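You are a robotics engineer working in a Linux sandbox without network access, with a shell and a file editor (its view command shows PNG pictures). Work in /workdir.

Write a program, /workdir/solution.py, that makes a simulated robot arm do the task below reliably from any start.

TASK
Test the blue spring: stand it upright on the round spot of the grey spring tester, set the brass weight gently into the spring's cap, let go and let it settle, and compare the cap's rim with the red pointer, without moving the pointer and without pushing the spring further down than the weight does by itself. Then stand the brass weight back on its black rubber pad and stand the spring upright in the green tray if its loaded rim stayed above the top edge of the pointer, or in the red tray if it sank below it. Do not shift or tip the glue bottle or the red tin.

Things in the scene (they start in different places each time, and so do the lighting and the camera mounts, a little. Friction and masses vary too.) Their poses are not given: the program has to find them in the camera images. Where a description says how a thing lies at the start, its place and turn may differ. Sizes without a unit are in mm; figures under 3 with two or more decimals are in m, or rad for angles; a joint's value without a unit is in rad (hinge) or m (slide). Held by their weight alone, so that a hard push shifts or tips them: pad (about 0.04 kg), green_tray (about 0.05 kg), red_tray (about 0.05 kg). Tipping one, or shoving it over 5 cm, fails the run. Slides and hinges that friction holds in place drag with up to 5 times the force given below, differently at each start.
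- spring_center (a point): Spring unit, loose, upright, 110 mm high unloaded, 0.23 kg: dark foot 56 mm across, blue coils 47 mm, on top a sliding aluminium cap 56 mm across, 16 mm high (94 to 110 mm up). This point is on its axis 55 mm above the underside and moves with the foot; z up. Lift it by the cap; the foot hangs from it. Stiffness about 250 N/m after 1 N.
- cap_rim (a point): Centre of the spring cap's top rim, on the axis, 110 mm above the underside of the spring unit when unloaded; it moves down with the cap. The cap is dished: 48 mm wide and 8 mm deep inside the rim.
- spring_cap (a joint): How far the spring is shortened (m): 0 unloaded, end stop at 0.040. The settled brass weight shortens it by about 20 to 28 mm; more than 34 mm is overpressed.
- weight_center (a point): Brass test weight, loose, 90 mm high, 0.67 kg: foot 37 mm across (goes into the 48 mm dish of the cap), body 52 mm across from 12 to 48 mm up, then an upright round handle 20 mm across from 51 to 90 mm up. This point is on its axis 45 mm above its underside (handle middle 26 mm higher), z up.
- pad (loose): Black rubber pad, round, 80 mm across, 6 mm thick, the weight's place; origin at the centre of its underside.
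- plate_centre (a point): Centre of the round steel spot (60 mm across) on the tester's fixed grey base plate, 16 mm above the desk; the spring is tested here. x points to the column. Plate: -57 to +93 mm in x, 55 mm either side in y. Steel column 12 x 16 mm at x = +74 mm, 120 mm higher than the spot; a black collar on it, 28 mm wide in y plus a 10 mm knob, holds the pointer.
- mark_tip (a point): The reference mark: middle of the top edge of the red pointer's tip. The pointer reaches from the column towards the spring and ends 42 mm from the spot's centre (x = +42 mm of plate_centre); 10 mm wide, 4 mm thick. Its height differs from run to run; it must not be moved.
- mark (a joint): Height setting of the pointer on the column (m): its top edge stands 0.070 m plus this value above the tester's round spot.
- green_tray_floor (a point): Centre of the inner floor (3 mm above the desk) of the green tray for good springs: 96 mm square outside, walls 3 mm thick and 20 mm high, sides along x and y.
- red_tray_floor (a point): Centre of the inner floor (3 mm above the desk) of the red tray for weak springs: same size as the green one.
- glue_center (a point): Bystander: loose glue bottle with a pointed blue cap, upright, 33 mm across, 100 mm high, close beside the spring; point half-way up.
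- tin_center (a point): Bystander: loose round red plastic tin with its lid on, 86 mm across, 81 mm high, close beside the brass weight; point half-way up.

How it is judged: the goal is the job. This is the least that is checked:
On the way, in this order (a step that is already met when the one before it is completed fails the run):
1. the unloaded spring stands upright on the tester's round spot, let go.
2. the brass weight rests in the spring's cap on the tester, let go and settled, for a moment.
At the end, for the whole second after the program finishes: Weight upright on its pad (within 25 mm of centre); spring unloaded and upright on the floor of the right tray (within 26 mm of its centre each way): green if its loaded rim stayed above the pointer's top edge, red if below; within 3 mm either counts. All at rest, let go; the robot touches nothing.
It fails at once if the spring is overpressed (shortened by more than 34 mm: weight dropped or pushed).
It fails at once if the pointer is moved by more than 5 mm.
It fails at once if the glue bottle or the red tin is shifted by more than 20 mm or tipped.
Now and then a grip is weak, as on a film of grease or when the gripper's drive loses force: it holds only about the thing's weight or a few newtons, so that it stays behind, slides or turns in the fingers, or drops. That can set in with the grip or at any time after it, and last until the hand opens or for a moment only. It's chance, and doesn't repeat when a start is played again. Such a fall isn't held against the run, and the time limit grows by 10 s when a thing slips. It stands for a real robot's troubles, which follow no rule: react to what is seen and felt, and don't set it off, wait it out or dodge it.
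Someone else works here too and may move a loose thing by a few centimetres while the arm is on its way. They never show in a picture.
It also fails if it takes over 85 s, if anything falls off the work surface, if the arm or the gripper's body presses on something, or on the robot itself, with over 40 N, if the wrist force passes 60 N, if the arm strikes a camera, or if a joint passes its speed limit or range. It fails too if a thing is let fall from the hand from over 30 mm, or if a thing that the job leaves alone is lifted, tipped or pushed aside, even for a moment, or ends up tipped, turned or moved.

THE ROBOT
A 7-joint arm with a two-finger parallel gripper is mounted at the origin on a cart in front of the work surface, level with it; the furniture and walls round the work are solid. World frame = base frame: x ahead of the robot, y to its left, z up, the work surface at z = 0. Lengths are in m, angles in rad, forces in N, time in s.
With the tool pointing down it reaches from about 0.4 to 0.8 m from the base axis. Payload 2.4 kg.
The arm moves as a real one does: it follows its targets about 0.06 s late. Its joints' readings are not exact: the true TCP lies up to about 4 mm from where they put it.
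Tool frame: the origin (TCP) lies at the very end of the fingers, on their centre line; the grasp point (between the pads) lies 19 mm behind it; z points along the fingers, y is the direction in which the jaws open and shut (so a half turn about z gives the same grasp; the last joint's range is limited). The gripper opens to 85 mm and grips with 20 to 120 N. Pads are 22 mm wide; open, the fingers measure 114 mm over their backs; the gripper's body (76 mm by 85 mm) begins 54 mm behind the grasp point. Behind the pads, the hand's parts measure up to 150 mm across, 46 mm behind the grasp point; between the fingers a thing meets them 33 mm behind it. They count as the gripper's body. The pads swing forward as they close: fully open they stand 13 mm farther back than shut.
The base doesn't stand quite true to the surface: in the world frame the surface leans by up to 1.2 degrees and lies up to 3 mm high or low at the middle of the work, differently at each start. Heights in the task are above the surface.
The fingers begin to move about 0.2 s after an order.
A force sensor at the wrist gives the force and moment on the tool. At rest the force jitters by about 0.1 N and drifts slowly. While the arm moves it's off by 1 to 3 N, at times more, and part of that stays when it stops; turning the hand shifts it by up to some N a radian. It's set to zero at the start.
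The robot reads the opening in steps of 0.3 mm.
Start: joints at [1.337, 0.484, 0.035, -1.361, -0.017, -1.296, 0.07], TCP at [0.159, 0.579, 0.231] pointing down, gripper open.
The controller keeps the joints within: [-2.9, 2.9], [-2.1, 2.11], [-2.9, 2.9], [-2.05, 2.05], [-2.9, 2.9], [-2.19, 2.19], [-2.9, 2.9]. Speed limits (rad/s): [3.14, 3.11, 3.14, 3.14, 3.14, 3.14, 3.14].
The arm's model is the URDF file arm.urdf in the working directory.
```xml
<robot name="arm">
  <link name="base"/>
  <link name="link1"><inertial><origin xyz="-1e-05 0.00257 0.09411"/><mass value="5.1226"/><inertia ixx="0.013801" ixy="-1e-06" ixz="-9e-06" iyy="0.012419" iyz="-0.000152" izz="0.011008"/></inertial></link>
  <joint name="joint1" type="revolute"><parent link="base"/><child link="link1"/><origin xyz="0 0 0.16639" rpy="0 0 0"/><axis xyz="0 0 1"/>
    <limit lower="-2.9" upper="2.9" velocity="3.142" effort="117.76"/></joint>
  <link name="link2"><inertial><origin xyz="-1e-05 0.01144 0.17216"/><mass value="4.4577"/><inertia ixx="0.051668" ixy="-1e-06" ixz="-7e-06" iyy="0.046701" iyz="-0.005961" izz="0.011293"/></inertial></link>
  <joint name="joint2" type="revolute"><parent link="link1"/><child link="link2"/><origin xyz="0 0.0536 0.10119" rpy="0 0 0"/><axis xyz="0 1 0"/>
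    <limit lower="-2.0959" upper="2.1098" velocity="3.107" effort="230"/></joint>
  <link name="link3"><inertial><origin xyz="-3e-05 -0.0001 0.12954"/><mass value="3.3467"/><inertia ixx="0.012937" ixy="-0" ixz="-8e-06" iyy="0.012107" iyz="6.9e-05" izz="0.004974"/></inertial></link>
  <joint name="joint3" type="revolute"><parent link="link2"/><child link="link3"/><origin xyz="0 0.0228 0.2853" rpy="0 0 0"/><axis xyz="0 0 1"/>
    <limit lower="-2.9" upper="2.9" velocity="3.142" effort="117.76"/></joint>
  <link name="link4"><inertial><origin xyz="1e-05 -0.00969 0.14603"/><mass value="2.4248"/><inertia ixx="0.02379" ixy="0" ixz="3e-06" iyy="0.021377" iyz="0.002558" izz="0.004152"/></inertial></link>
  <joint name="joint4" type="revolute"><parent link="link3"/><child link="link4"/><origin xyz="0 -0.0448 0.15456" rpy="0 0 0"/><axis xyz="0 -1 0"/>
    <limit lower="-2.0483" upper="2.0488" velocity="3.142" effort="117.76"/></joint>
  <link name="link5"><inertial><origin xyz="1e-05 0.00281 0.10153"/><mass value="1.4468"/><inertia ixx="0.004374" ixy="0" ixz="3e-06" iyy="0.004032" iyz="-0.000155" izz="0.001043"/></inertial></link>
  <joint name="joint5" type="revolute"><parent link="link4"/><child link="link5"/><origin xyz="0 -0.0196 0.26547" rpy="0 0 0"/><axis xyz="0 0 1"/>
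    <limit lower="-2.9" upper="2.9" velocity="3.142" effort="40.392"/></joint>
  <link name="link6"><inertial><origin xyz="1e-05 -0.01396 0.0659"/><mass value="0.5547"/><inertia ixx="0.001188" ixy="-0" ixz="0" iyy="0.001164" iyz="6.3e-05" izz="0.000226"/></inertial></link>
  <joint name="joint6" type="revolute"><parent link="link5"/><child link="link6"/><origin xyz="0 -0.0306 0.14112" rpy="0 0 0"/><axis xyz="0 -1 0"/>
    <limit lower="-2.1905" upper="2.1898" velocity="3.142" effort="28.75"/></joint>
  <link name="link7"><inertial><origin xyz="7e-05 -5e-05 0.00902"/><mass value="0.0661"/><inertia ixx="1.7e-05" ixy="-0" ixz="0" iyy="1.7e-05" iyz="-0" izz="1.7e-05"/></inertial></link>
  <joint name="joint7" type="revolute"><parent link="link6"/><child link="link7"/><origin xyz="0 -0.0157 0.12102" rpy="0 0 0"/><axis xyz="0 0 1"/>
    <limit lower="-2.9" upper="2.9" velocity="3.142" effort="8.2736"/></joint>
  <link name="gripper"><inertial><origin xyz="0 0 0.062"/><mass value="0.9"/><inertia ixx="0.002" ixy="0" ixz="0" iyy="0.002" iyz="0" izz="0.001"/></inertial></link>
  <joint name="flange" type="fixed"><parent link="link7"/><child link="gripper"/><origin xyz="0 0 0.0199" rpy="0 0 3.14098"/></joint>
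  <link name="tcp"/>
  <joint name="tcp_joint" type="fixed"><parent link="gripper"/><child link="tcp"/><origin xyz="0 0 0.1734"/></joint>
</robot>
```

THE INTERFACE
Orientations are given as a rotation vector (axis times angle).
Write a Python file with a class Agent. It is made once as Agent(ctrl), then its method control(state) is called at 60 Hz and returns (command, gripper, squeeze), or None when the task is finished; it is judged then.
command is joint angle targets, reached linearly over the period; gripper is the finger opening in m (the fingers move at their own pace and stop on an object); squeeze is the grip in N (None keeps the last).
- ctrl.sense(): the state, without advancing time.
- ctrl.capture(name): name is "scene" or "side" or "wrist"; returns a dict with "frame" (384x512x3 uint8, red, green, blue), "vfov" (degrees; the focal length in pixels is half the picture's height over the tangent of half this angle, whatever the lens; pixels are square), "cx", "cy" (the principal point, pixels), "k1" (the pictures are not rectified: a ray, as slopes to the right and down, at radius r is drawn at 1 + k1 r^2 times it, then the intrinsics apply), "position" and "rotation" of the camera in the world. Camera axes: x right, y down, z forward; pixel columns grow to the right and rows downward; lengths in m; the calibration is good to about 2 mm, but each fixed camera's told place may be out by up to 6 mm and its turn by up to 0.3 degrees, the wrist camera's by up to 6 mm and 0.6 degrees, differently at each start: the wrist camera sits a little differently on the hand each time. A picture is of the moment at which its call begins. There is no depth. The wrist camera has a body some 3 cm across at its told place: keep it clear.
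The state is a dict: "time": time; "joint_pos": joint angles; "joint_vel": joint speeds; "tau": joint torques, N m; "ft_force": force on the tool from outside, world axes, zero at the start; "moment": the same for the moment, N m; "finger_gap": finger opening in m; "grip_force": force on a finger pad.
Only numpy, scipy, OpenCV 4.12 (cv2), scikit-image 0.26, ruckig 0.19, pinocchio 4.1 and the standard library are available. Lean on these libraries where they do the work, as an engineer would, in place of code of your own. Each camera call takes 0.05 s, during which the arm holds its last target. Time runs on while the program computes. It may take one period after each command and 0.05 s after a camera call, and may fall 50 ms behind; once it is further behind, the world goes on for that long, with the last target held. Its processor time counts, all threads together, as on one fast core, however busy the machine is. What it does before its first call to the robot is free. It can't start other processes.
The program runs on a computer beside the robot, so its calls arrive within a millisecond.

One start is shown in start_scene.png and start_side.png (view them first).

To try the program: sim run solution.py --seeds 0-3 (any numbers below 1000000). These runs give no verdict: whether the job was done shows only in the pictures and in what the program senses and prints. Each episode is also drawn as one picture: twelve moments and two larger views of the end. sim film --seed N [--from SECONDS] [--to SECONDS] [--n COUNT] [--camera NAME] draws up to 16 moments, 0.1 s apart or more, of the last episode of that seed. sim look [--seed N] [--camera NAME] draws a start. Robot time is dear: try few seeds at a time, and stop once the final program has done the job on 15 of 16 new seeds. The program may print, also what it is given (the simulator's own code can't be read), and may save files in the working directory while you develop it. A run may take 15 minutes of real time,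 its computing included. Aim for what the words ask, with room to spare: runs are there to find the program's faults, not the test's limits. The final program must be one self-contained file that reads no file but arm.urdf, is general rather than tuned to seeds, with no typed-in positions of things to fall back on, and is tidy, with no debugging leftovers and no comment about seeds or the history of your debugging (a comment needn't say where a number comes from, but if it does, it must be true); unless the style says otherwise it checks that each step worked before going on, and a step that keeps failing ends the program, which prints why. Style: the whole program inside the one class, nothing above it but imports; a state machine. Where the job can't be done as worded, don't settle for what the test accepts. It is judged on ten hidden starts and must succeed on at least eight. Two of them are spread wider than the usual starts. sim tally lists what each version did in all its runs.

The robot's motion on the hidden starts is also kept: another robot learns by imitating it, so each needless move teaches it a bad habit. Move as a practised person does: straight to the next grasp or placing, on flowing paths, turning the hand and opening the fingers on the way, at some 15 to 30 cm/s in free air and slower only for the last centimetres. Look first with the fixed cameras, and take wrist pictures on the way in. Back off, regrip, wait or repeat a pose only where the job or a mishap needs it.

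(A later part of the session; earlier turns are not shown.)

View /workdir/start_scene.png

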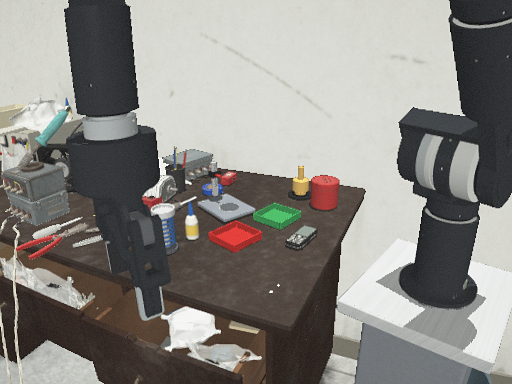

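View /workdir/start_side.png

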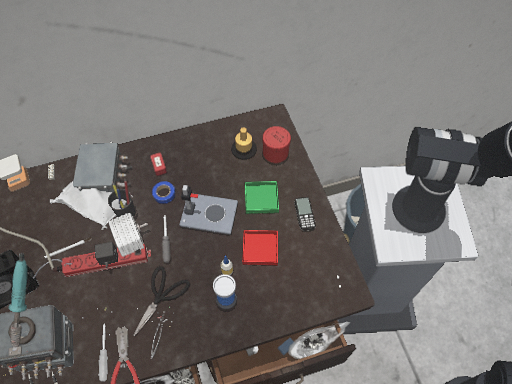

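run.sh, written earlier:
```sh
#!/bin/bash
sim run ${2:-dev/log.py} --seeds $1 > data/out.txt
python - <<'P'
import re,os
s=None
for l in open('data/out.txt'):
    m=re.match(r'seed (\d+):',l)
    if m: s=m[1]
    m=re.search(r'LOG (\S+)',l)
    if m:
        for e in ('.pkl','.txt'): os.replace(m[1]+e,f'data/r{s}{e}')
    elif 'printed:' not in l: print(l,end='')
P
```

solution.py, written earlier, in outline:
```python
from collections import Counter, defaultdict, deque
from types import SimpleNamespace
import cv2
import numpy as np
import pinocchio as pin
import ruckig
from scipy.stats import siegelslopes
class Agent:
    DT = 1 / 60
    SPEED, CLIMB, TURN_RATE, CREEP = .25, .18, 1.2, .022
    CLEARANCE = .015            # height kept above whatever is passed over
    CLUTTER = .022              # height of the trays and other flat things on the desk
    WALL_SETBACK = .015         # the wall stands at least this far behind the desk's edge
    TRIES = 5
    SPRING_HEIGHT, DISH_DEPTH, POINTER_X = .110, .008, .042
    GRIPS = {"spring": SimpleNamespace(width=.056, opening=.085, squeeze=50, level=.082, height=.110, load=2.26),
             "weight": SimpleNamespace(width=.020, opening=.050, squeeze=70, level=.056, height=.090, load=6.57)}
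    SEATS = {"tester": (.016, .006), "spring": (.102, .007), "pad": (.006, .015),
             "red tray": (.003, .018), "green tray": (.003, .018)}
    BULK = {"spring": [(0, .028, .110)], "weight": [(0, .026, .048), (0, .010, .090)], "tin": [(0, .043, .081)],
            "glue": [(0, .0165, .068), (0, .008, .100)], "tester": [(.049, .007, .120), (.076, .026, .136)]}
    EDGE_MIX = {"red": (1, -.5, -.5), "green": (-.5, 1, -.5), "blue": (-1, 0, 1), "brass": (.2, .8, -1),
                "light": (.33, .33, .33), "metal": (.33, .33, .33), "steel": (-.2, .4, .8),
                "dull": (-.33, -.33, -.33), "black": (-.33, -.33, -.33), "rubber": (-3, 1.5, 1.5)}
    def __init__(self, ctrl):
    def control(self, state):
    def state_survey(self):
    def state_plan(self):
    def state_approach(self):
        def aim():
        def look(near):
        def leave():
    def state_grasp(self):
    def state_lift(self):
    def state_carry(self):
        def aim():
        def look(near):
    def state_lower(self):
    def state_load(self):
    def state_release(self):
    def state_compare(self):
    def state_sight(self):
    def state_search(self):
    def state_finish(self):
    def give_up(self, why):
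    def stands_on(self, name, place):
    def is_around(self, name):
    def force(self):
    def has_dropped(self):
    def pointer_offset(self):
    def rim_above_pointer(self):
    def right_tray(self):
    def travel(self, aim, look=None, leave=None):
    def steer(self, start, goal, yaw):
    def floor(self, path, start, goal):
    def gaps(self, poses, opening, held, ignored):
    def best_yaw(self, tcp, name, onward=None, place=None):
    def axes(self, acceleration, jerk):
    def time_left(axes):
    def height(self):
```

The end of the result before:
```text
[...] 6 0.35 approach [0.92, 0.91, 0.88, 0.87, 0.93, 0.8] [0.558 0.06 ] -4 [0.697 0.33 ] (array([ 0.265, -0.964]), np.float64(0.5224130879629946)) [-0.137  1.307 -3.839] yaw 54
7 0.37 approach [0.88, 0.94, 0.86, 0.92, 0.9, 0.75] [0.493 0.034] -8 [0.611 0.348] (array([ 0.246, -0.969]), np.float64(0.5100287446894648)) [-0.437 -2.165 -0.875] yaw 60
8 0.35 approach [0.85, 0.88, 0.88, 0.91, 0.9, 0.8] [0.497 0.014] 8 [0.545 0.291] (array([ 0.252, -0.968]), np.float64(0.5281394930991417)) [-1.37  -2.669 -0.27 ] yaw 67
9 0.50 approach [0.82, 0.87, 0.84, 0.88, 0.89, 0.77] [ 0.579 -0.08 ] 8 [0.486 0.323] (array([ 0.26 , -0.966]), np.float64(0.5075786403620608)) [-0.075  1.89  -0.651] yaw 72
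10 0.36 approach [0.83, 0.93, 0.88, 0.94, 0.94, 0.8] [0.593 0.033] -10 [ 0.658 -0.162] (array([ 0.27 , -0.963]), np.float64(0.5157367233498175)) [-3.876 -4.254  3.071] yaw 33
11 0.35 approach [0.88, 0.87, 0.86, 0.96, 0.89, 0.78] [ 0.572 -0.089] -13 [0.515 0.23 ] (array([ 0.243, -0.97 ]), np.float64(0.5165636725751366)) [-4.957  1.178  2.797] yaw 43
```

```bash
cd /workdir; dev/run.sh 2-4; cat data/r2.txt; python dev/plot.py data/r2.pkl
```

View /workdir/pics/g.png

```text
seed 2: ran (32.37 s, 0.18 s of it while the program computed)
  peaks (forces smoothed over 0.04 s; joint_speed as a share of its limit): {'wrist_N': 15.66, 'joint_speed': 0.34}; upsets: ['green_tray was moved 19 mm at 8.1 s']
    loaded rim 2.1 mm above the pointer: green tray
seed 3: ran (28.22 s, 0.19 s of it while the program computed)
  peaks (forces smoothed over 0.04 s; joint_speed as a share of its limit): {'wrist_N': 9.23, 'joint_speed': 0.35}; upsets: ['green_tray was moved 25 mm at 5.0 s']
    loaded rim 11.6 mm above the pointer: green tray
seed 4: ran (28.85 s, 0.12 s of it while the program computed)
  peaks (forces smoothed over 0.04 s; joint_speed as a share of its limit): {'wrist_N': 14.57, 'joint_speed': 0.24}
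    loaded rim 7.5 mm below the pointer: red tray
seed 2 drawn, picture: /workdir/pics/film_22_2.png
seed 3 drawn, picture: /workdir/pics/film_22_3.png
seed 4 drawn, picture: /workdir/pics/film_22_4.png
3 run
0.00 [1] approach spring tester [158.7 578.6 230.6] yaw 75 F [0. 0. 0.]
4.17 [2]   locate spring True [ 638.9 -295.2   -2.9] d [ -8.1 -11.2  -2.9] m0.51 f0.83/65
4.17 [2]   locate glue True [ 565.7 -319.6   -0. ] d [-7.4 -6.6  0. ] m0.67 
4.57 [3]   locate spring True [ 638.3 -298.1   -8.6] d [-0.5 -3.  -5.7] m0.79 f0.99/237
4.82 [3] grasp spring tester [ 638.2 -295.3  122.6] yaw 81 F [ 0.3  0.4 -0.2]
5.80 [3] lift spring tester [ 638.1 -297.8   72.9] yaw 81 F [ 0.1 -0.2  0.7]
6.10 [4]   hold True [-0.2 -0.6 81.5] f0.91/138
6.10 [4] carry spring tester [ 637.1 -297.4   86.7] yaw 81 F [-1.2  0.1 -3. ]
7.00 [5]   hold True [-0.3 -0.5 81.3] f0.89/136
7.00 [5]   locate tester True [ 510.3 -113.7   -5.1] d [-9.9 -9.1 -5.1] m0.87 f0.96/192
7.93 [6]   hold True [-0.3 -0.6 81.4] f0.90/137
7.93 [6]   locate tester True [ 509.7 -114.6   -5.4] d [-0.6 -0.9 -0.3] m0.71 f0.85/118
7.93 [6] lower spring tester [ 511.8 -113.9  154.7] yaw 45 F [-1.2 -1.2 -1.8]
9.32 [6] release spring tester [ 510.5 -114.9   90.5] yaw 45 F [ 0.2 -0.2  0.7]
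9.70 [7]   locate spring True [ 511.3 -114.8   11.1] d [ 1.4 -0.1  2. ] m0.87 f0.90/215
9.70 [7]   sight True [39.1 -9.7 88.5] 14.37 m0.78 f1.00/46
9.70 [7] approach weight spring [ 510.1 -114.8   90.5] yaw 45 F [0. 0. 0.]
10.60 [8]   sight True [ 38.7 -10.2  89.5] 2.14 m0.87 f1.00/37
11.50 [9]   locate weight True [437.2 243.8   7.2] d [-10.2  -4.3   1.2] m0.78 f0.96/135
11.50 [9]   locate tin True [330.1 249.2  -0. ] d [-15.6  -2.4   0. ] m0.91 
11.87 [10]   locate weight True [436.8 243.5   7.1] d [-0.4 -0.3 -0. ] m0.87 f0.97/130
11.93 [10] grasp weight spring [439.8 242.  113.4] yaw 44 F [ 0.2 -0.   0.6]
12.98 [10] lift weight spring [436.5 243.2  62.8] yaw 43 F [-1.4 -0.2  0.9]
13.28 [11]   hold True [ 0.  -0.3 56.4] f0.96/71
13.28 [11] carry weight spring [435.3 242.8  76.8] yaw 43 F [ 0.3  1.7 -8.3]
14.68 [12]   hold True [-0.4 -0.6 57. ] f0.95/70
14.68 [12]   locate spring True [ 512.  -116.8   11.4] d [ 0.7 -2.1  0.3] m0.85 f0.89/204
14.68 [12]   sight True [ 38.6 -10.4  89.1] 1.52 m0.92 f1.00/28
15.05 [13]   hold True [-0.7 -0.6 57.5] f0.96/71
15.05 [13]   locate spring True [ 512.3 -115.9   10.7] d [ 0.2  1.  -0.7] m0.72 f0.83/113
15.13 [13] load weight spring [ 509.2 -115.4  196.9] yaw 42 F [-0.4 -1.9 -6.1]
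17.60 [13] release weight spring [ 513.2 -115.9  146.8] yaw 42 F [ 1.   0.6 -0.4]
17.97 [14]   locate weight True [ 514.3 -115.7   94.1] d [2.  0.3 4.8] m0.86 f0.64/83
17.97 [14] compare weight pad [ 513.1 -116.   146.9] yaw 42 F [ 0.  0. -0.]
18.83 [15]   locate weight True [ 514.5 -115.6   94.5] d [0.2 0.1 0.4] m0.82 f0.60/87
18.83 [15]   sag 0.018151651990083173 (np.float64(0.018151651990083173), np.float64(0.023655896814946793), np.float64(0.7090909090909091), np.int64(39)) f0.71/39
18.83 [15] grasp weight pad [ 513.2 -115.9  147.2] yaw 42 F [ 0.2  0.1 -0. ]
19.35 [15] lift weight pad [ 513.2 -115.9  147.2] yaw 42 F [0.5 0.2 0.1]
19.65 [16]   hold True [ 1.4  0.  52.9] f0.79/64
19.65 [16] carry weight pad [ 510.8 -115.2  160.2] yaw 42 F [ 0.4 -0.9 -7.3]
21.07 [17]   hold True [ 0.3 -0.3 58.5] f0.96/73
21.07 [17]   locate pad True [436.4 246.   -3.9] d [-11.   -2.1  -3.9] m0.92 f0.94/113
21.43 [18]   hold True [ 0.4 -0.3 58.3] f0.97/74
21.43 [18]   locate pad True [436.3 244.2  -2.6] d [-0.  -1.8  1.3] m0.77 f0.96/76
21.53 [18] lower weight pad [437.4 245.5  97.9] yaw 41 F [ 0.1  0.7 -6.6]
22.65 [18] release weight pad [437.  244.1  65. ] yaw 41 F [-1.7 -0.8  6. ]
23.03 [19]   locate weight True [437.  243.9   6.3] d [-0.3 -0.7 -0.4] m0.90 f0.93/125
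23.03 [19] sight weight pad [436.5 243.8  64.7] yaw 41 F [0.  0.  0.1]
24.80 [20]   sight True [38.5 -9.9 89. ] 1.51 m0.89 f1.00/38
25.73 [21]   sight True [38.7 -9.9 89.4] 0.69 m0.80 f1.00/38
25.73 [21] approach spring green tray [ 473.3 -161.   177.1] yaw -12 F [-0.5 -1.   1.5]
25.80 [22]   locate spring True [ 512.  -114.8   12. ] d [-0.2  1.   1.3] m0.82 f0.97/233
25.80 [22]   sight True [38.7 -9.9 89.5] 0.60 m0.78 f1.00/38
26.28 [23]   locate spring True [ 512.7 -114.1   12.7] d [0.7 0.7 0.7] m0.84 f0.90/217
26.28 [23]   sight True [38.7 -9.9 89.6] 0.58 m0.89 f0.97/38
26.43 [23] grasp spring green tray [ 511.  -113.8  141.5] yaw -13 F [ 0.6  0.9 -0.2]
27.47 [23] lift spring green tray [ 512.9 -114.2   94.7] yaw -13 F [-0.2  0.1  0.5]
27.77 [24]   hold True [-1.1 -0.3 83.3] f0.92/145
27.77 [24] carry spring green tray [ 510.1 -113.6  107.9] yaw -13 F [-0.4  1.3 -3.8]
28.18 [25]   hold True [-1.3 -0.3 83.5] f0.92/146
28.18 [25]   locate green tray True [ 394.8 -159.2    0.1] d [-1.7  5.2  0.1] m0.76 f0.96/46
28.53 [26]   hold True [-1.2 -0.3 83.4] f0.94/149
28.53 [26]   locate green tray True [ 389.9 -159.5   -3.7] d [-4.9 -0.4 -3.8] m0.77 f0.96/69
28.82 [26] lower spring green tray [ 398.  -161.9  116.8] yaw -14 F [ 0.   0.1 -2.5]
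30.07 [26] release spring green tray [ 394.6 -161.6   80.6] yaw -14 F [-0.6  0.3  0.8]
30.45 [27]   locate spring True [ 390.7 -159.9   -2. ] d [-0.2  0.   0.7] m0.80 f0.96/231
30.45 [27] finish spring green tray [ 394.7 -161.6   80.8] yaw -14 F [0. 0. 0.]
31.07 [27] None spring green tray [ 395.5 -161.8  129.4] yaw -14 F [ 0.2 -0.2  0.5]
```

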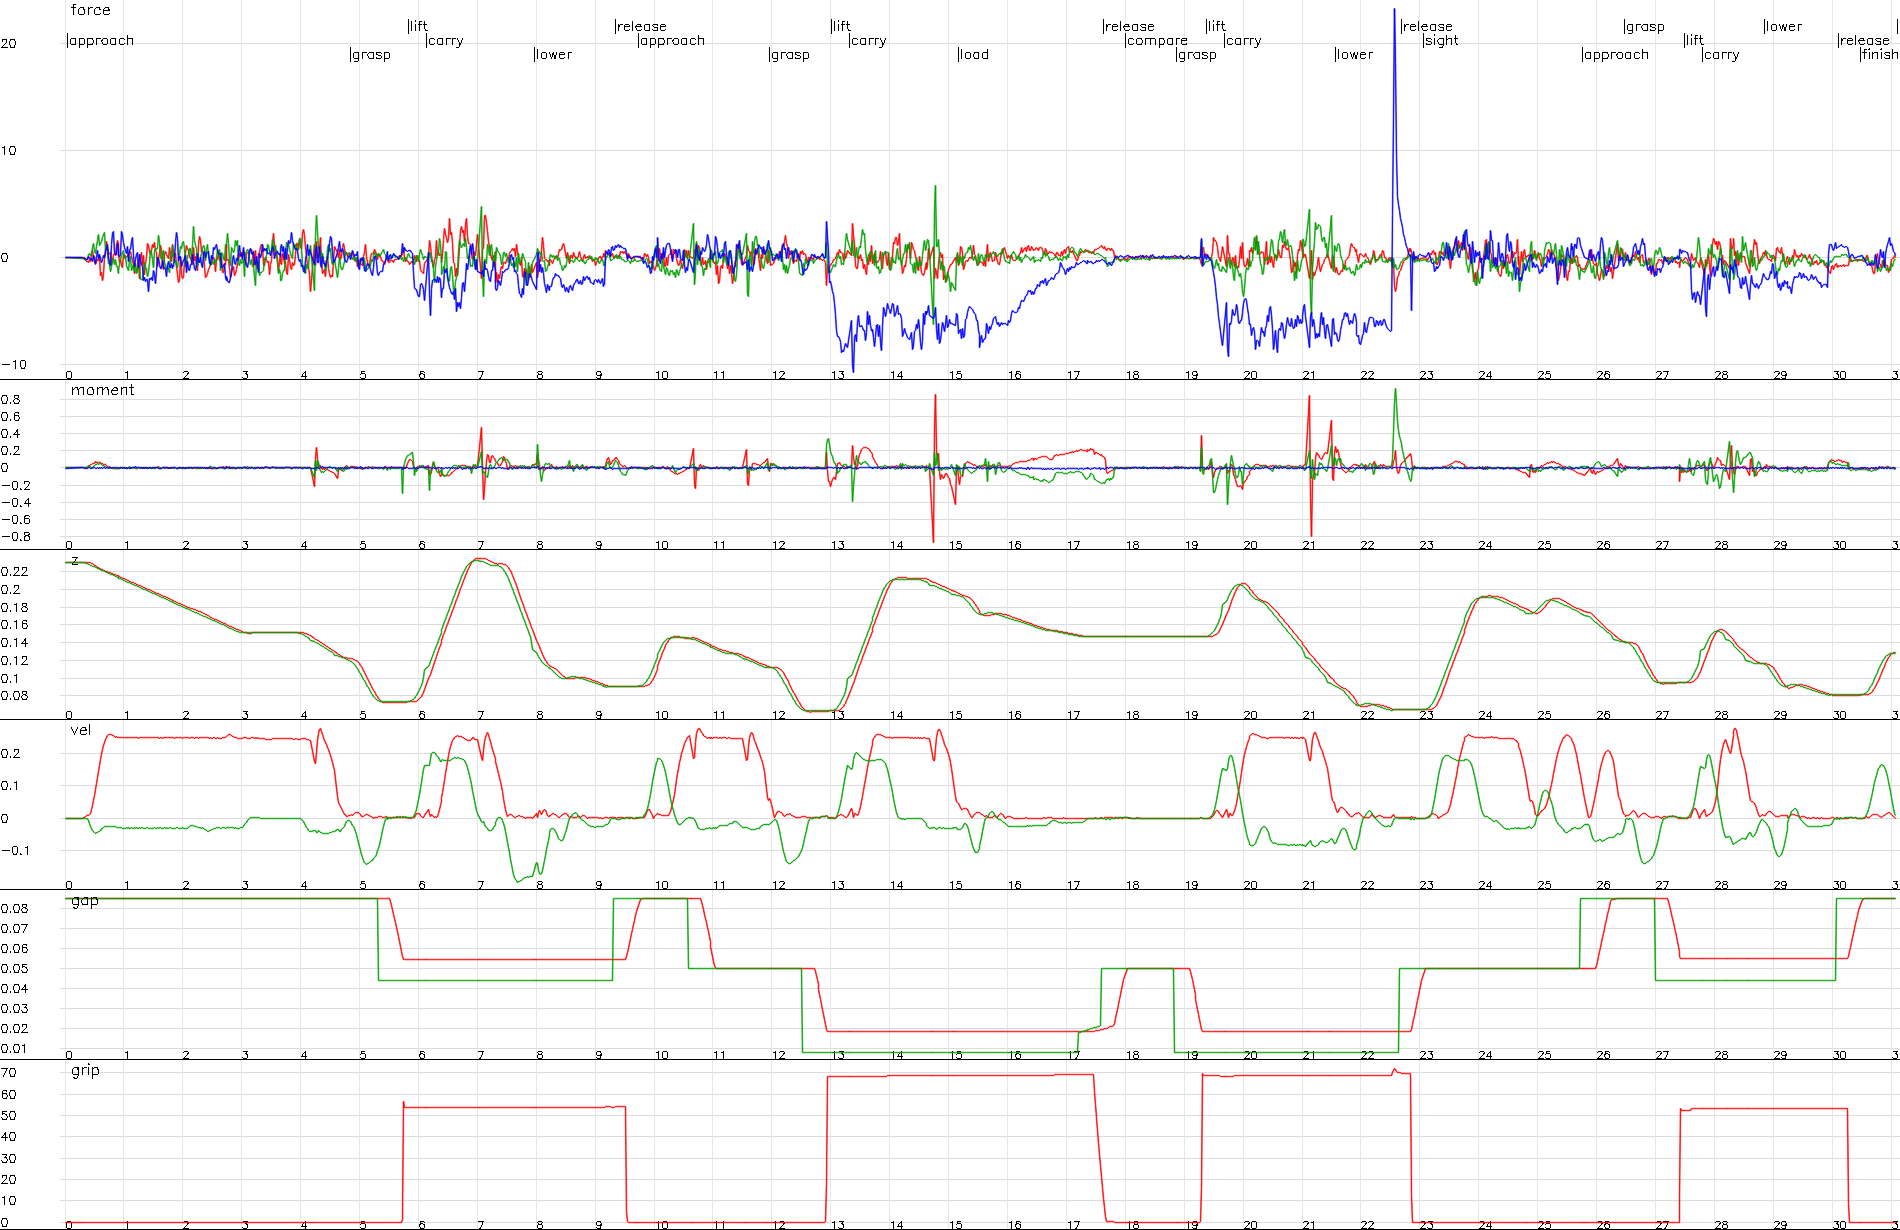

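```bash
cd /workdir; grep -h -A2 "compare" data/r3.txt data/r4.txt; cat > dev/t5.py <<'E'
import sys; sys.path.insert(0,'/workdir')
import solution,pickle,re,numpy as np,cv2
from scipy.optimize import minimize
np.set_printoptions(precision=1,suppress=True,linewidth=220)
tiles=[];data=[]
for s in (2,3,4):
    log,pics=pickle.load(open(f'data/r{s}.pkl','rb')); a=solution.Agent(None)
    a.sensed=pics[1]['st']; a.pose=a.forward(a.sensed['joint_pos']); a.calibrate(a.view(pics[1]))
    L=[l for l in open(f'data/r{s}.txt') if 'locate weight True' in l]
    for l in L:
        i=int(re.search(r'\[(\d+)\]',l)[1]); p=np.array(re.search(r'True \[(.*?)\]',l)[1].split(),float)/1e3
        a.sensed=pics[i]['st']; a.pose=a.forward(a.sensed['joint_pos']); a.ctrl=type('C',(),{'capture':lambda s,n:pics[i]})()
        g=a.wrist_view(); next(g)
        try: next(g)
        except StopIteration as e: v=e.value
        data.append((v,p))
        if l in (L[1],L[-2],L[-1]):
            h=75;k=4;c=np.round(a.project(v,p+[0,0,.055])).astype(int)-h; im=cv2.warpAffine(pics[i]['frame'][:,:,::-1].copy(),np.float32([[k,0,(.5-c[0])*k-.5],[0,k,(.5-c[1])*k-.5]]),(600,600),flags=cv2.INTER_NEAREST)
            for q in a.project(v,a.outline(v,a.edges['weight'],p,np.eye(3))[:,:3]): cv2.circle(im,tuple(np.round((q-c+.5)*k-.5).astype(int)),2,(255,0,0),-1)
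            tiles.append(im)
cv2.imwrite('pics/m.png',np.vstack([np.hstack(tiles[i:i+3]) for i in (0,3,6)]))
def ev(x):
    parts=[(a.cylinder(.0257,x[0],x[1]),'brass'),(a.cylinder(x[2],.051,x[3]),'brass')]
    return [a.fit(v,parts,p,np.eye(3),a.freedom('weight')) for v,p in data]
for x in [(.012,.048,.0099,.09),(.012,.050,.0099,.09),(.012,.046,.0099,.09),(.014,.048,.0099,.09),(.012,.048,.0099,.088),(.012,.048,.0099,.092),(.012,.048,.0095,.09),(.012,.048,.0092,.09),(.012,.048,.0095,.088)]:
    r=ev(x); print(x,np.mean([f.support for f in r]).round(3),np.array([f.p[2]*1e3 for f in r]))
E
python dev/t5.py
```

View /workdir/pics/m.png

```text
14.12 [14] compare weight pad [ 586.  -123.   148.9] yaw 54 F [ 0.   0.  -0.1]
14.99 [15]   locate weight True [ 585.8 -123.1   88.9] d [-0.1 -0.  -0.1] m0.94 f1.00/145
14.99 [15]   sag 0.024639639702605888 (np.float64(0.02561544446868587), np.float64(0.02366383493652591), np.float64(0.7213114754098361), np.int64(44)) f0.72/44
--
16.00 [14] compare weight pad [596.1  -1.3 148. ] yaw 29 F [-0.  -0.1  0. ]
16.87 [15]   locate weight True [595.3  -1.1  88. ] d [-0.  0.  0.] m0.94 f0.78/111
16.87 [15]   sag 0.028382063729110188 (np.float64(0.028382063729110188), np.float64(0.021780745998313082), np.float64(0.639344262295082), np.int64(39)) f0.64/39
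(0.012, 0.048, 0.0099, 0.09) 0.876 [ 7.2  7.1 94.2 94.5  6.3  3.6  2.7 88.9 88.9  2.3  4.7  4.3 88.  88.   2.4]
(0.012, 0.05, 0.0099, 0.09) 0.882 [ 6.1  5.8 94.3 94.5  6.2  1.   1.4 88.8 88.8  2.3  2.1  1.4 87.8 87.9  2.3]
(0.012, 0.046, 0.0099, 0.09) 0.789 [11.2 10.1 94.2 94.4  6.3  6.5  4.1 89.1 89.1  2.5  8.5  7.4 87.9 87.9  2.5]
(0.014, 0.048, 0.0099, 0.09) 0.888 [ 8.4  8.  94.8 95.1  7.3  4.6  3.5 89.7 89.7  3.1  6.1  5.1 88.9 89.   3.4]
(0.012, 0.048, 0.0099, 0.088) 0.883 [ 9.2  8.5 96.8 97.1  9.1  3.6  3.3 91.7 91.5  5.2  5.6  4.1 90.7 90.6  5.2]
(0.012, 0.048, 0.0099, 0.092) 0.769 [ 8.1  7.5 91.8 91.8  3.2  3.6  1.7 86.2 86.3 -0.4  5.2  4.6 85.1 85.  -0.5]
(0.012, 0.048, 0.0095, 0.09) 0.908 [ 7.8  7.5 95.2 95.3  7.1  3.6  3.3 89.7 89.7  3.1  4.9  4.1 88.9 89.2  3.5]
(0.012, 0.048, 0.0092, 0.09) 0.872 [ 8.1  7.8 96.  96.1  7.6  3.6  3.5 90.3 90.3  3.8  5.   4.1 89.5 89.7  4.1]
(0.012, 0.048, 0.0095, 0.088) 0.867 [10.1  9.  97.6 98.  10.   3.6  2.9 92.5 92.5  6.   5.8  4.8 91.6 91.5  6.1]
```

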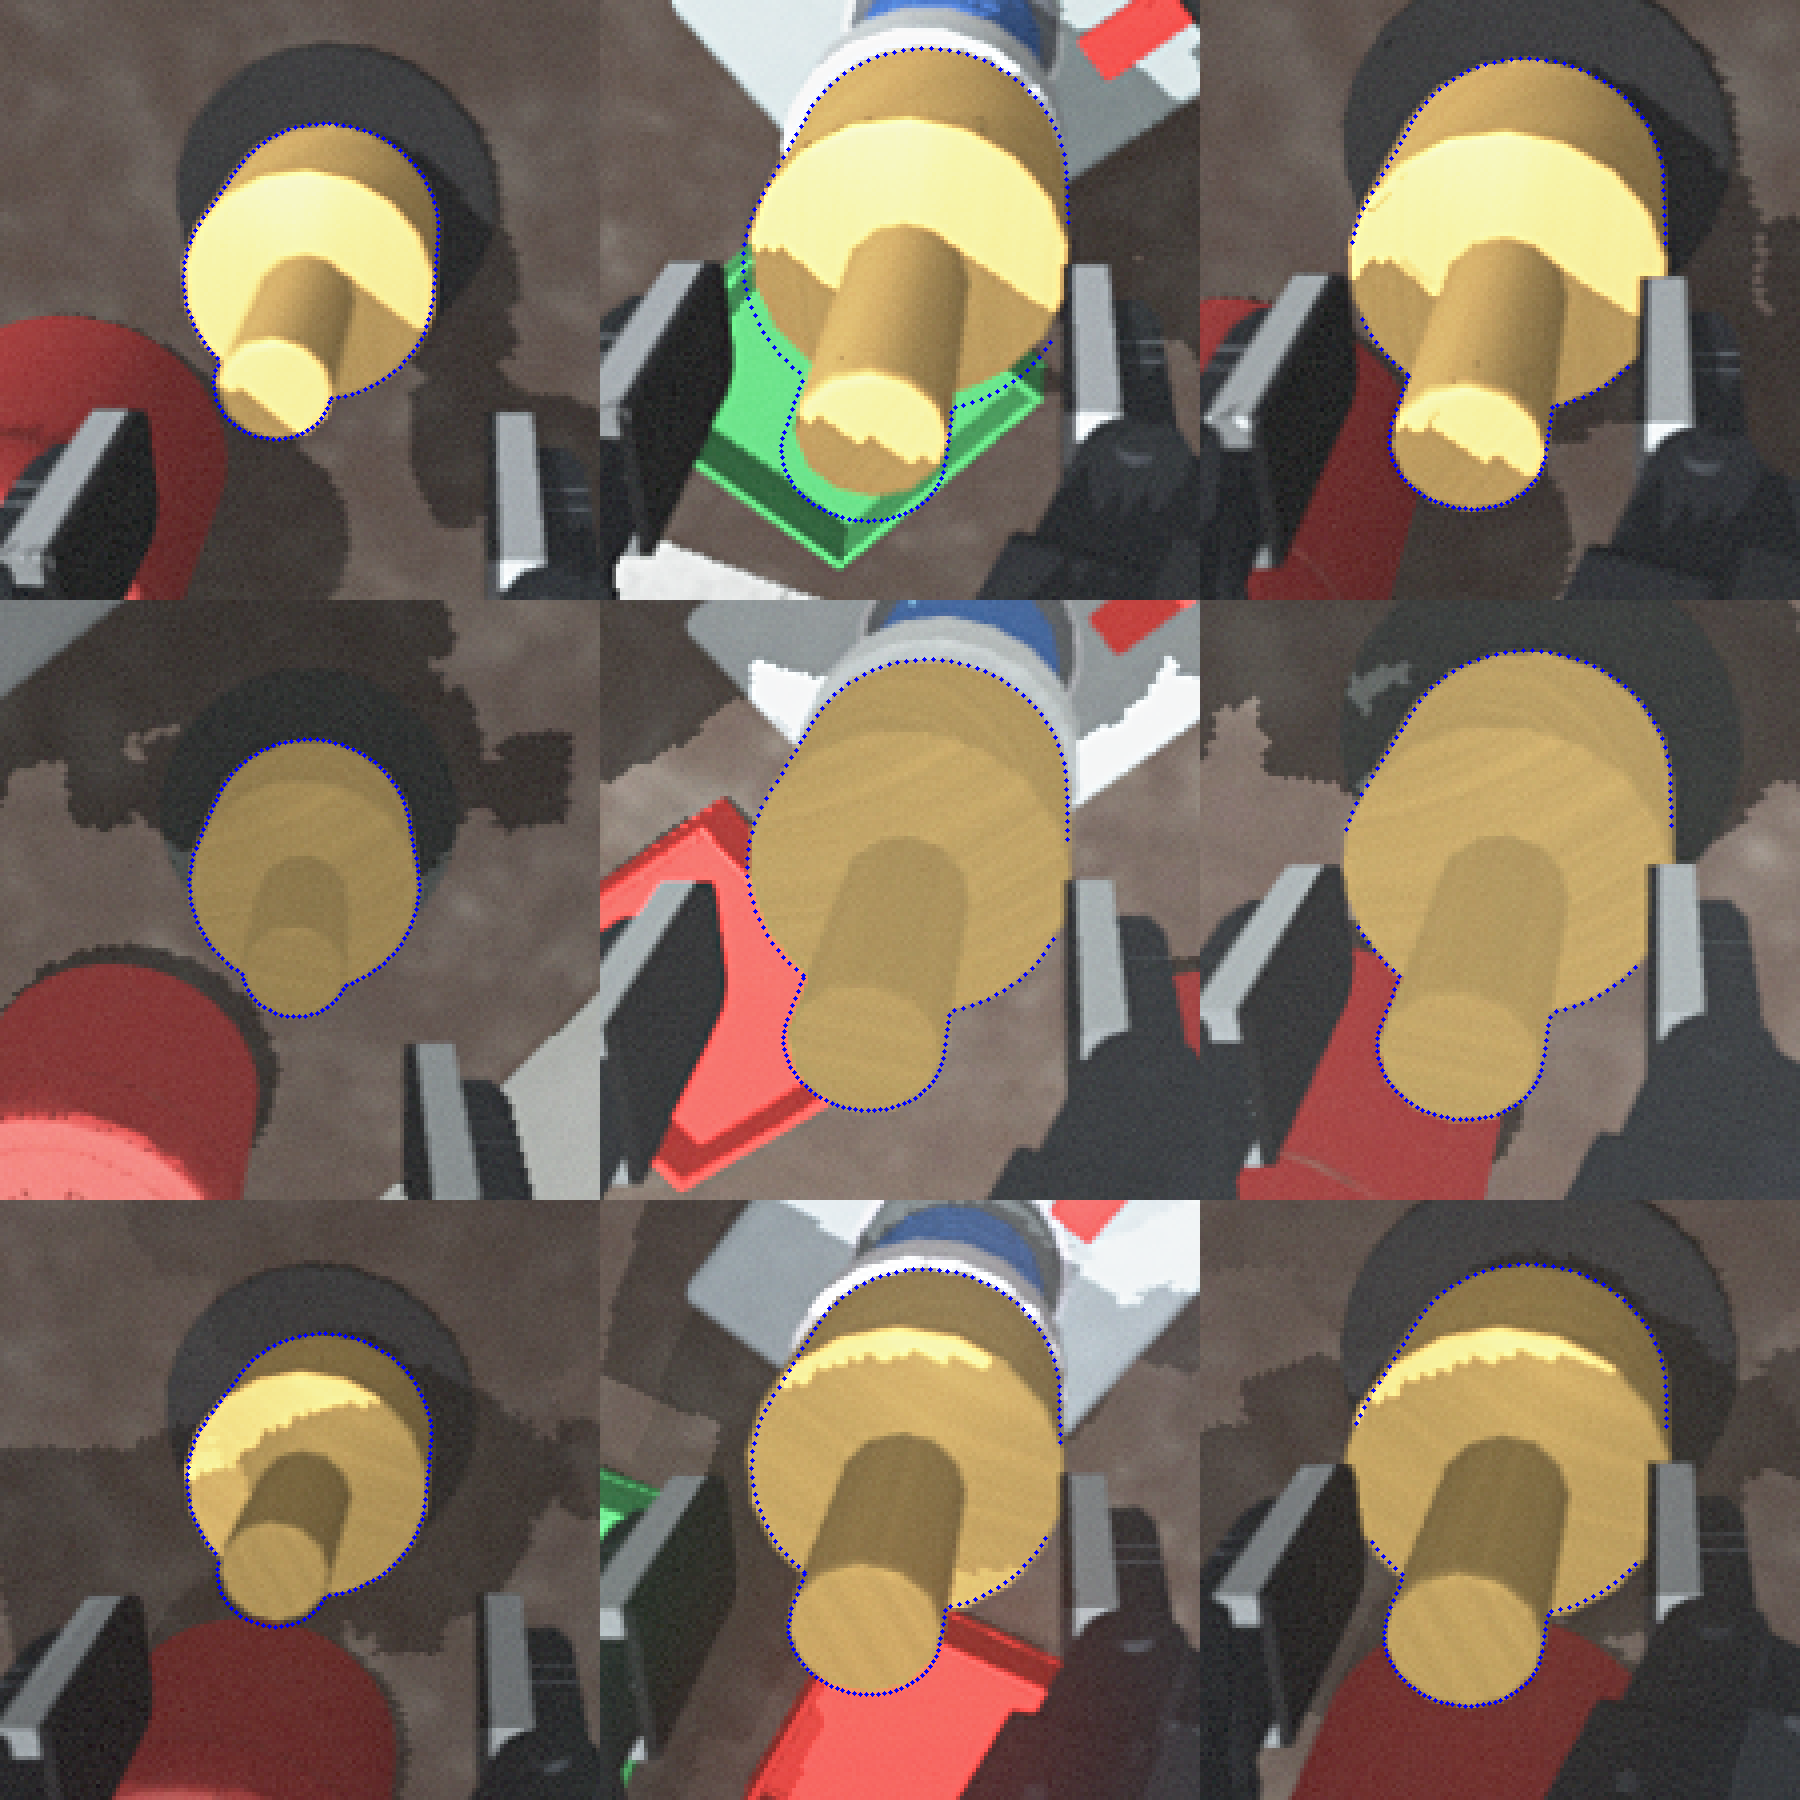

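```bash
cd /workdir; cat > dev/ramp.py <<'E'
import pickle,sys,re,numpy as np
for s in sys.argv[1:]:
    log,pics=pickle.load(open(f'data/r{s}.pkl','rb'))
    L=[l for l in log if l['tag']=='load']
    if not L: continue
    z=np.array([l['tcp'][2] for l in L]); F=np.array([l['ft_force'][2] for l in L]); 
    n=[i for i,l in enumerate(L) if l['gap']>.012][0]; F0=np.mean([l['ft_force'][2] for l in log if l['tag']=='compare'][5:30]); Fe=F[n+8:n+14].mean(); ze=z[n+8:n+14].mean()
    k=(z<z[-1]+.030)&(np.arange(len(z))<n+14); z=z[k];F=F[k]; best=None
    for zc in np.arange(z[-1]+.012,z[-1]+.028,.0002):
        m=z<zc; A=np.c_[m*0+1,m,m*(zc-z)]; x=np.linalg.lstsq(A,F,rcond=None)[0]; e=((A@x-F)**2).sum()
        if best is None or e<best[0]: best=(e,zc,x)
    x=best[2]; t=open(f'data/r{s}.txt').read()
    print(s,'step %.2f k %.0f W %.2f c %.1f left %.2f N'%(x[1],x[2],F0-x[0],(F0-x[0]-x[1])/x[2]*1e3,F0-Fe),'c2 %.1f'%((best[1]-ze+(F0-Fe)/x[2])*1e3),re.findall(r'sag (.*)',t)[-1].replace('np.float64',''))
E
python dev/ramp.py 2 3 4; cat data/r4.txt | cut -c1-130
```

```text
2 step 1.22 k 222 W 6.64 c 24.4 left 0.51 N c2 25.2 0.018151651990083173 ((0.018151651990083173), (0.023655896814946793), (0.7090909090909091), np.int64(39)) f0.71/39
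3 step 1.44 k 222 W 6.58 c 23.2 left 1.20 N c2 24.8 0.024639639702605888 ((0.02561544446868587), (0.02366383493652591), (0.7213114754098361), np.int64(44)) f0.72/44
4 step 1.12 k 227 W 6.91 c 25.5 left 0.42 N c2 25.8 0.028382063729110188 ((0.028382063729110188), (0.021780745998313082), (0.639344262295082), np.int64(39)) f0.64/39
0.00 [1] approach spring tester [158.6 578.6 230.6] yaw 75 F [0. 0. 0.]
3.70 [2]   locate spring True [ 566.4 -209.3    0.4] d [-1.6  3.2  0.4] m0.83 f0.96/187
3.70 [2]   locate glue True [ 492.8 -170.7   -0. ] d [-3.7  1.6  0. ] m0.70 
4.05 [3]   locate spring True [ 565.9 -209.5   -0.4] d [-0.5 -0.2 -0.8] m0.84 f0.96/231
4.28 [3] grasp spring tester [ 565.7 -209.3  123.1] yaw 32 F [ 0.2 -0.1 -1.1]
5.30 [3] lift spring tester [ 566.  -209.6   81.6] yaw 31 F [0.1 0.5 0.5]
5.60 [4]   hold True [ 0.3 -0.2 81.5] f0.95/139
5.60 [4] carry spring tester [ 563.5 -208.7   94.5] yaw 31 F [ 0.2  1.  -3.5]
6.37 [5]   hold True [ 0.3 -0.3 81.6] f0.90/133
6.37 [5]   locate tester True [595.   -0.2  -0.1] d [-3.4  2.2 -0.1] m0.76 f0.92/218
6.75 [6]   hold True [ 0.3 -0.2 81.6] f0.92/134
6.75 [6]   locate tester True [595.4  -0.2  -1.6] d [ 0.4 -0.  -1.5] m0.75 f0.91/133
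6.75 [6] lower spring tester [591.6  -7.4 126.8] yaw 31 F [-0.3  2.  -2.2]
7.92 [6] release spring tester [595.5  -0.6  95.5] yaw 31 F [0.6 0.8 0.8]
8.30 [7]   locate spring True [595.4  -0.3  15.1] d [-0.3 -0.1  1.2] m0.83 f0.88/210
8.30 [7]   sight True [42.  -9.6 83.5] 16.71 m0.85 f1.00/47
8.30 [7] approach weight spring [595.5  -0.7  95.4] yaw 31 F [-0.  0.  0.]
9.08 [8]   sight True [43.1 -8.8 87.6] 1.46 m0.74 f1.00/39
9.60 [9]   locate weight True [473.2 251.2   4.9] d [-4.3  4.7 -1.1] m0.93 f0.82/116
9.60 [9]   locate tin False [381.3 223.7  -0. ] d [0. 0. 0.] m0.39 
9.98 [10]   locate weight True [473.8 250.4   4.3] d [ 0.7 -0.8 -0.6] m0.93 f0.82/106
10.05 [10] grasp weight spring [476.2 249.  116.5] yaw 31 F [-1.6 -0.7  0.5]
11.12 [10] lift weight spring [473.4 249.7  59.9] yaw 31 F [-0.8 -0.3  1.4]
11.42 [11]   hold True [ 0.5 -0.9 57.1] f0.91/67
11.42 [11] carry weight spring [472.  249.8  73.7] yaw 31 F [-1.5  0.5 -8.7]
12.47 [12]   hold True [ 0.4 -0.7 57.3] f0.95/70
12.47 [12]   locate spring True [595.8   0.1  16. ] d [0.4 0.4 0.9] m0.77 f0.85/204
12.47 [12]   sight True [43.3 -8.6 88.1] 1.10 m0.85 f1.00/30
12.82 [13]   hold True [-0.  -1.  57.8] f0.93/69
12.82 [13]   locate spring True [595.6  -0.4  14.3] d [-0.2 -0.5 -1.8] m0.64 f0.86/122
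12.97 [13] load weight spring [595.2  -0.9 199.3] yaw 29 F [ 0.2 -1.2 -6. ]
15.63 [13] release weight spring [596.3  -1.4 148.3] yaw 29 F [-0.5 -0.4 -0.3]
16.00 [14]   locate weight True [595.3  -1.1  88. ] d [-0.4 -0.6 -2.4] m0.91 f0.81/105
16.00 [14] compare weight pad [596.1  -1.3 148. ] yaw 29 F [-0.  -0.1  0. ]
16.87 [15]   locate weight True [595.3  -1.1  88. ] d [-0.  0.  0.] m0.94 f0.78/111
16.87 [15]   sag 0.028382063729110188 (np.float64(0.028382063729110188), np.float64(0.021780745998313082), np.float64(0.6393442622
16.87 [15] grasp weight pad [596.1  -1.3 148.4] yaw 29 F [-0. -0.  0.]
17.52 [15] lift weight pad [596.   -1.5 144.1] yaw 29 F [0.2 0.1 0. ]
17.83 [16]   hold True [-0.3 -1.  56.2] f0.90/66
17.83 [16] carry weight pad [593.9  -1.1 158.7] yaw 29 F [-0.1 -0.5 -6.3]
18.90 [17]   hold True [ 0.5 -1.1 55.4] f0.88/65
18.90 [17]   locate pad True [470.  254.2  -3.2] d [-7.4  7.7 -3.2] m0.93 f0.99/119
19.30 [18]   hold True [ 0.6 -1.  55.2] f0.89/66
19.30 [18]   locate pad True [471.3 253.2  -2.9] d [ 1.3 -1.   0.3] m0.74 f0.96/74
19.38 [18] lower weight pad [471.4 251.5 105.1] yaw 26 F [-1.2  0.8 -6.5]
20.68 [18] release weight pad [471.5 252.1  57.7] yaw 25 F [-2.9 -0.1 11.2]
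21.07 [19]   locate weight True [471.4 253.    2.4] d [-0.2 -0.3 -0. ] m0.95 f0.80/101
21.07 [19] approach spring red tray [471.4 252.   57.6] yaw 25 F [-0.  -0.  -0.1]
22.28 [20]   locate spring True [596.   -0.1  15.1] d [0.4 0.3 0.8] m0.78 f0.93/224
22.28 [20]   sight True [43.3 -9.4 88.1] 1.10 m0.90 f0.97/37
22.63 [21]   locate spring True [595.7  -0.   15.2] d [-0.4  0.1  0.1] m0.78 f0.92/220
22.63 [21]   sight True [43.3 -8.3 88.7] 0.76 m0.95 f1.00/39
22.70 [21] grasp spring red tray [592.7   1.9 142.1] yaw 14 F [ 1.1 -0.8 -0.1]
23.75 [21] lift spring red tray [595.9  -0.   97.2] yaw 14 F [-0.3  0.1  0.3]
24.05 [22]   hold True [ 0.2 -0.  81.8] f0.85/121
24.05 [22] carry spring red tray [593.2  -0.  110.2] yaw 14 F [ 0.9  0.9 -3.6]
24.65 [23]   hold True [-0.1 -0.  82. ] f0.87/124
24.65 [23]   locate red tray False [443.  -70.4   0. ] d [0. 0. 0.] m0.26 
25.00 [24]   hold True [-0.  -0.  81.8] f0.87/123
25.00 [24]   locate red tray True [440.6 -67.    2. ] d [-2.4  3.3  2. ] m0.74 f0.99/72
25.25 [25]   hold True [-0.1 -0.1 82. ] f0.91/130
25.25 [25]   locate red tray True [440.5 -66.9   2. ] d [-0.   0.1  0.1] m0.79 f1.00/82
25.32 [25] lower spring red tray [443.4 -68.8 117.5] yaw 14 F [ 0.2  0.1 -2.4]
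26.55 [25] release spring red tray [440.9 -67.   85.3] yaw 14 F [-0.3  0.4  0.6]
26.93 [26]   locate spring True [440.3 -66.8   4.6] d [-0.3  0.1  1.2] m0.84 f0.90/217
26.93 [26] finish spring red tray [440.8 -67.1  85.5] yaw 14 F [-0. -0.  0.]
27.55 [26] None spring red tray [441.3 -67.  135.6] yaw 14 F [ 0.4 -0.2  0.8]
```

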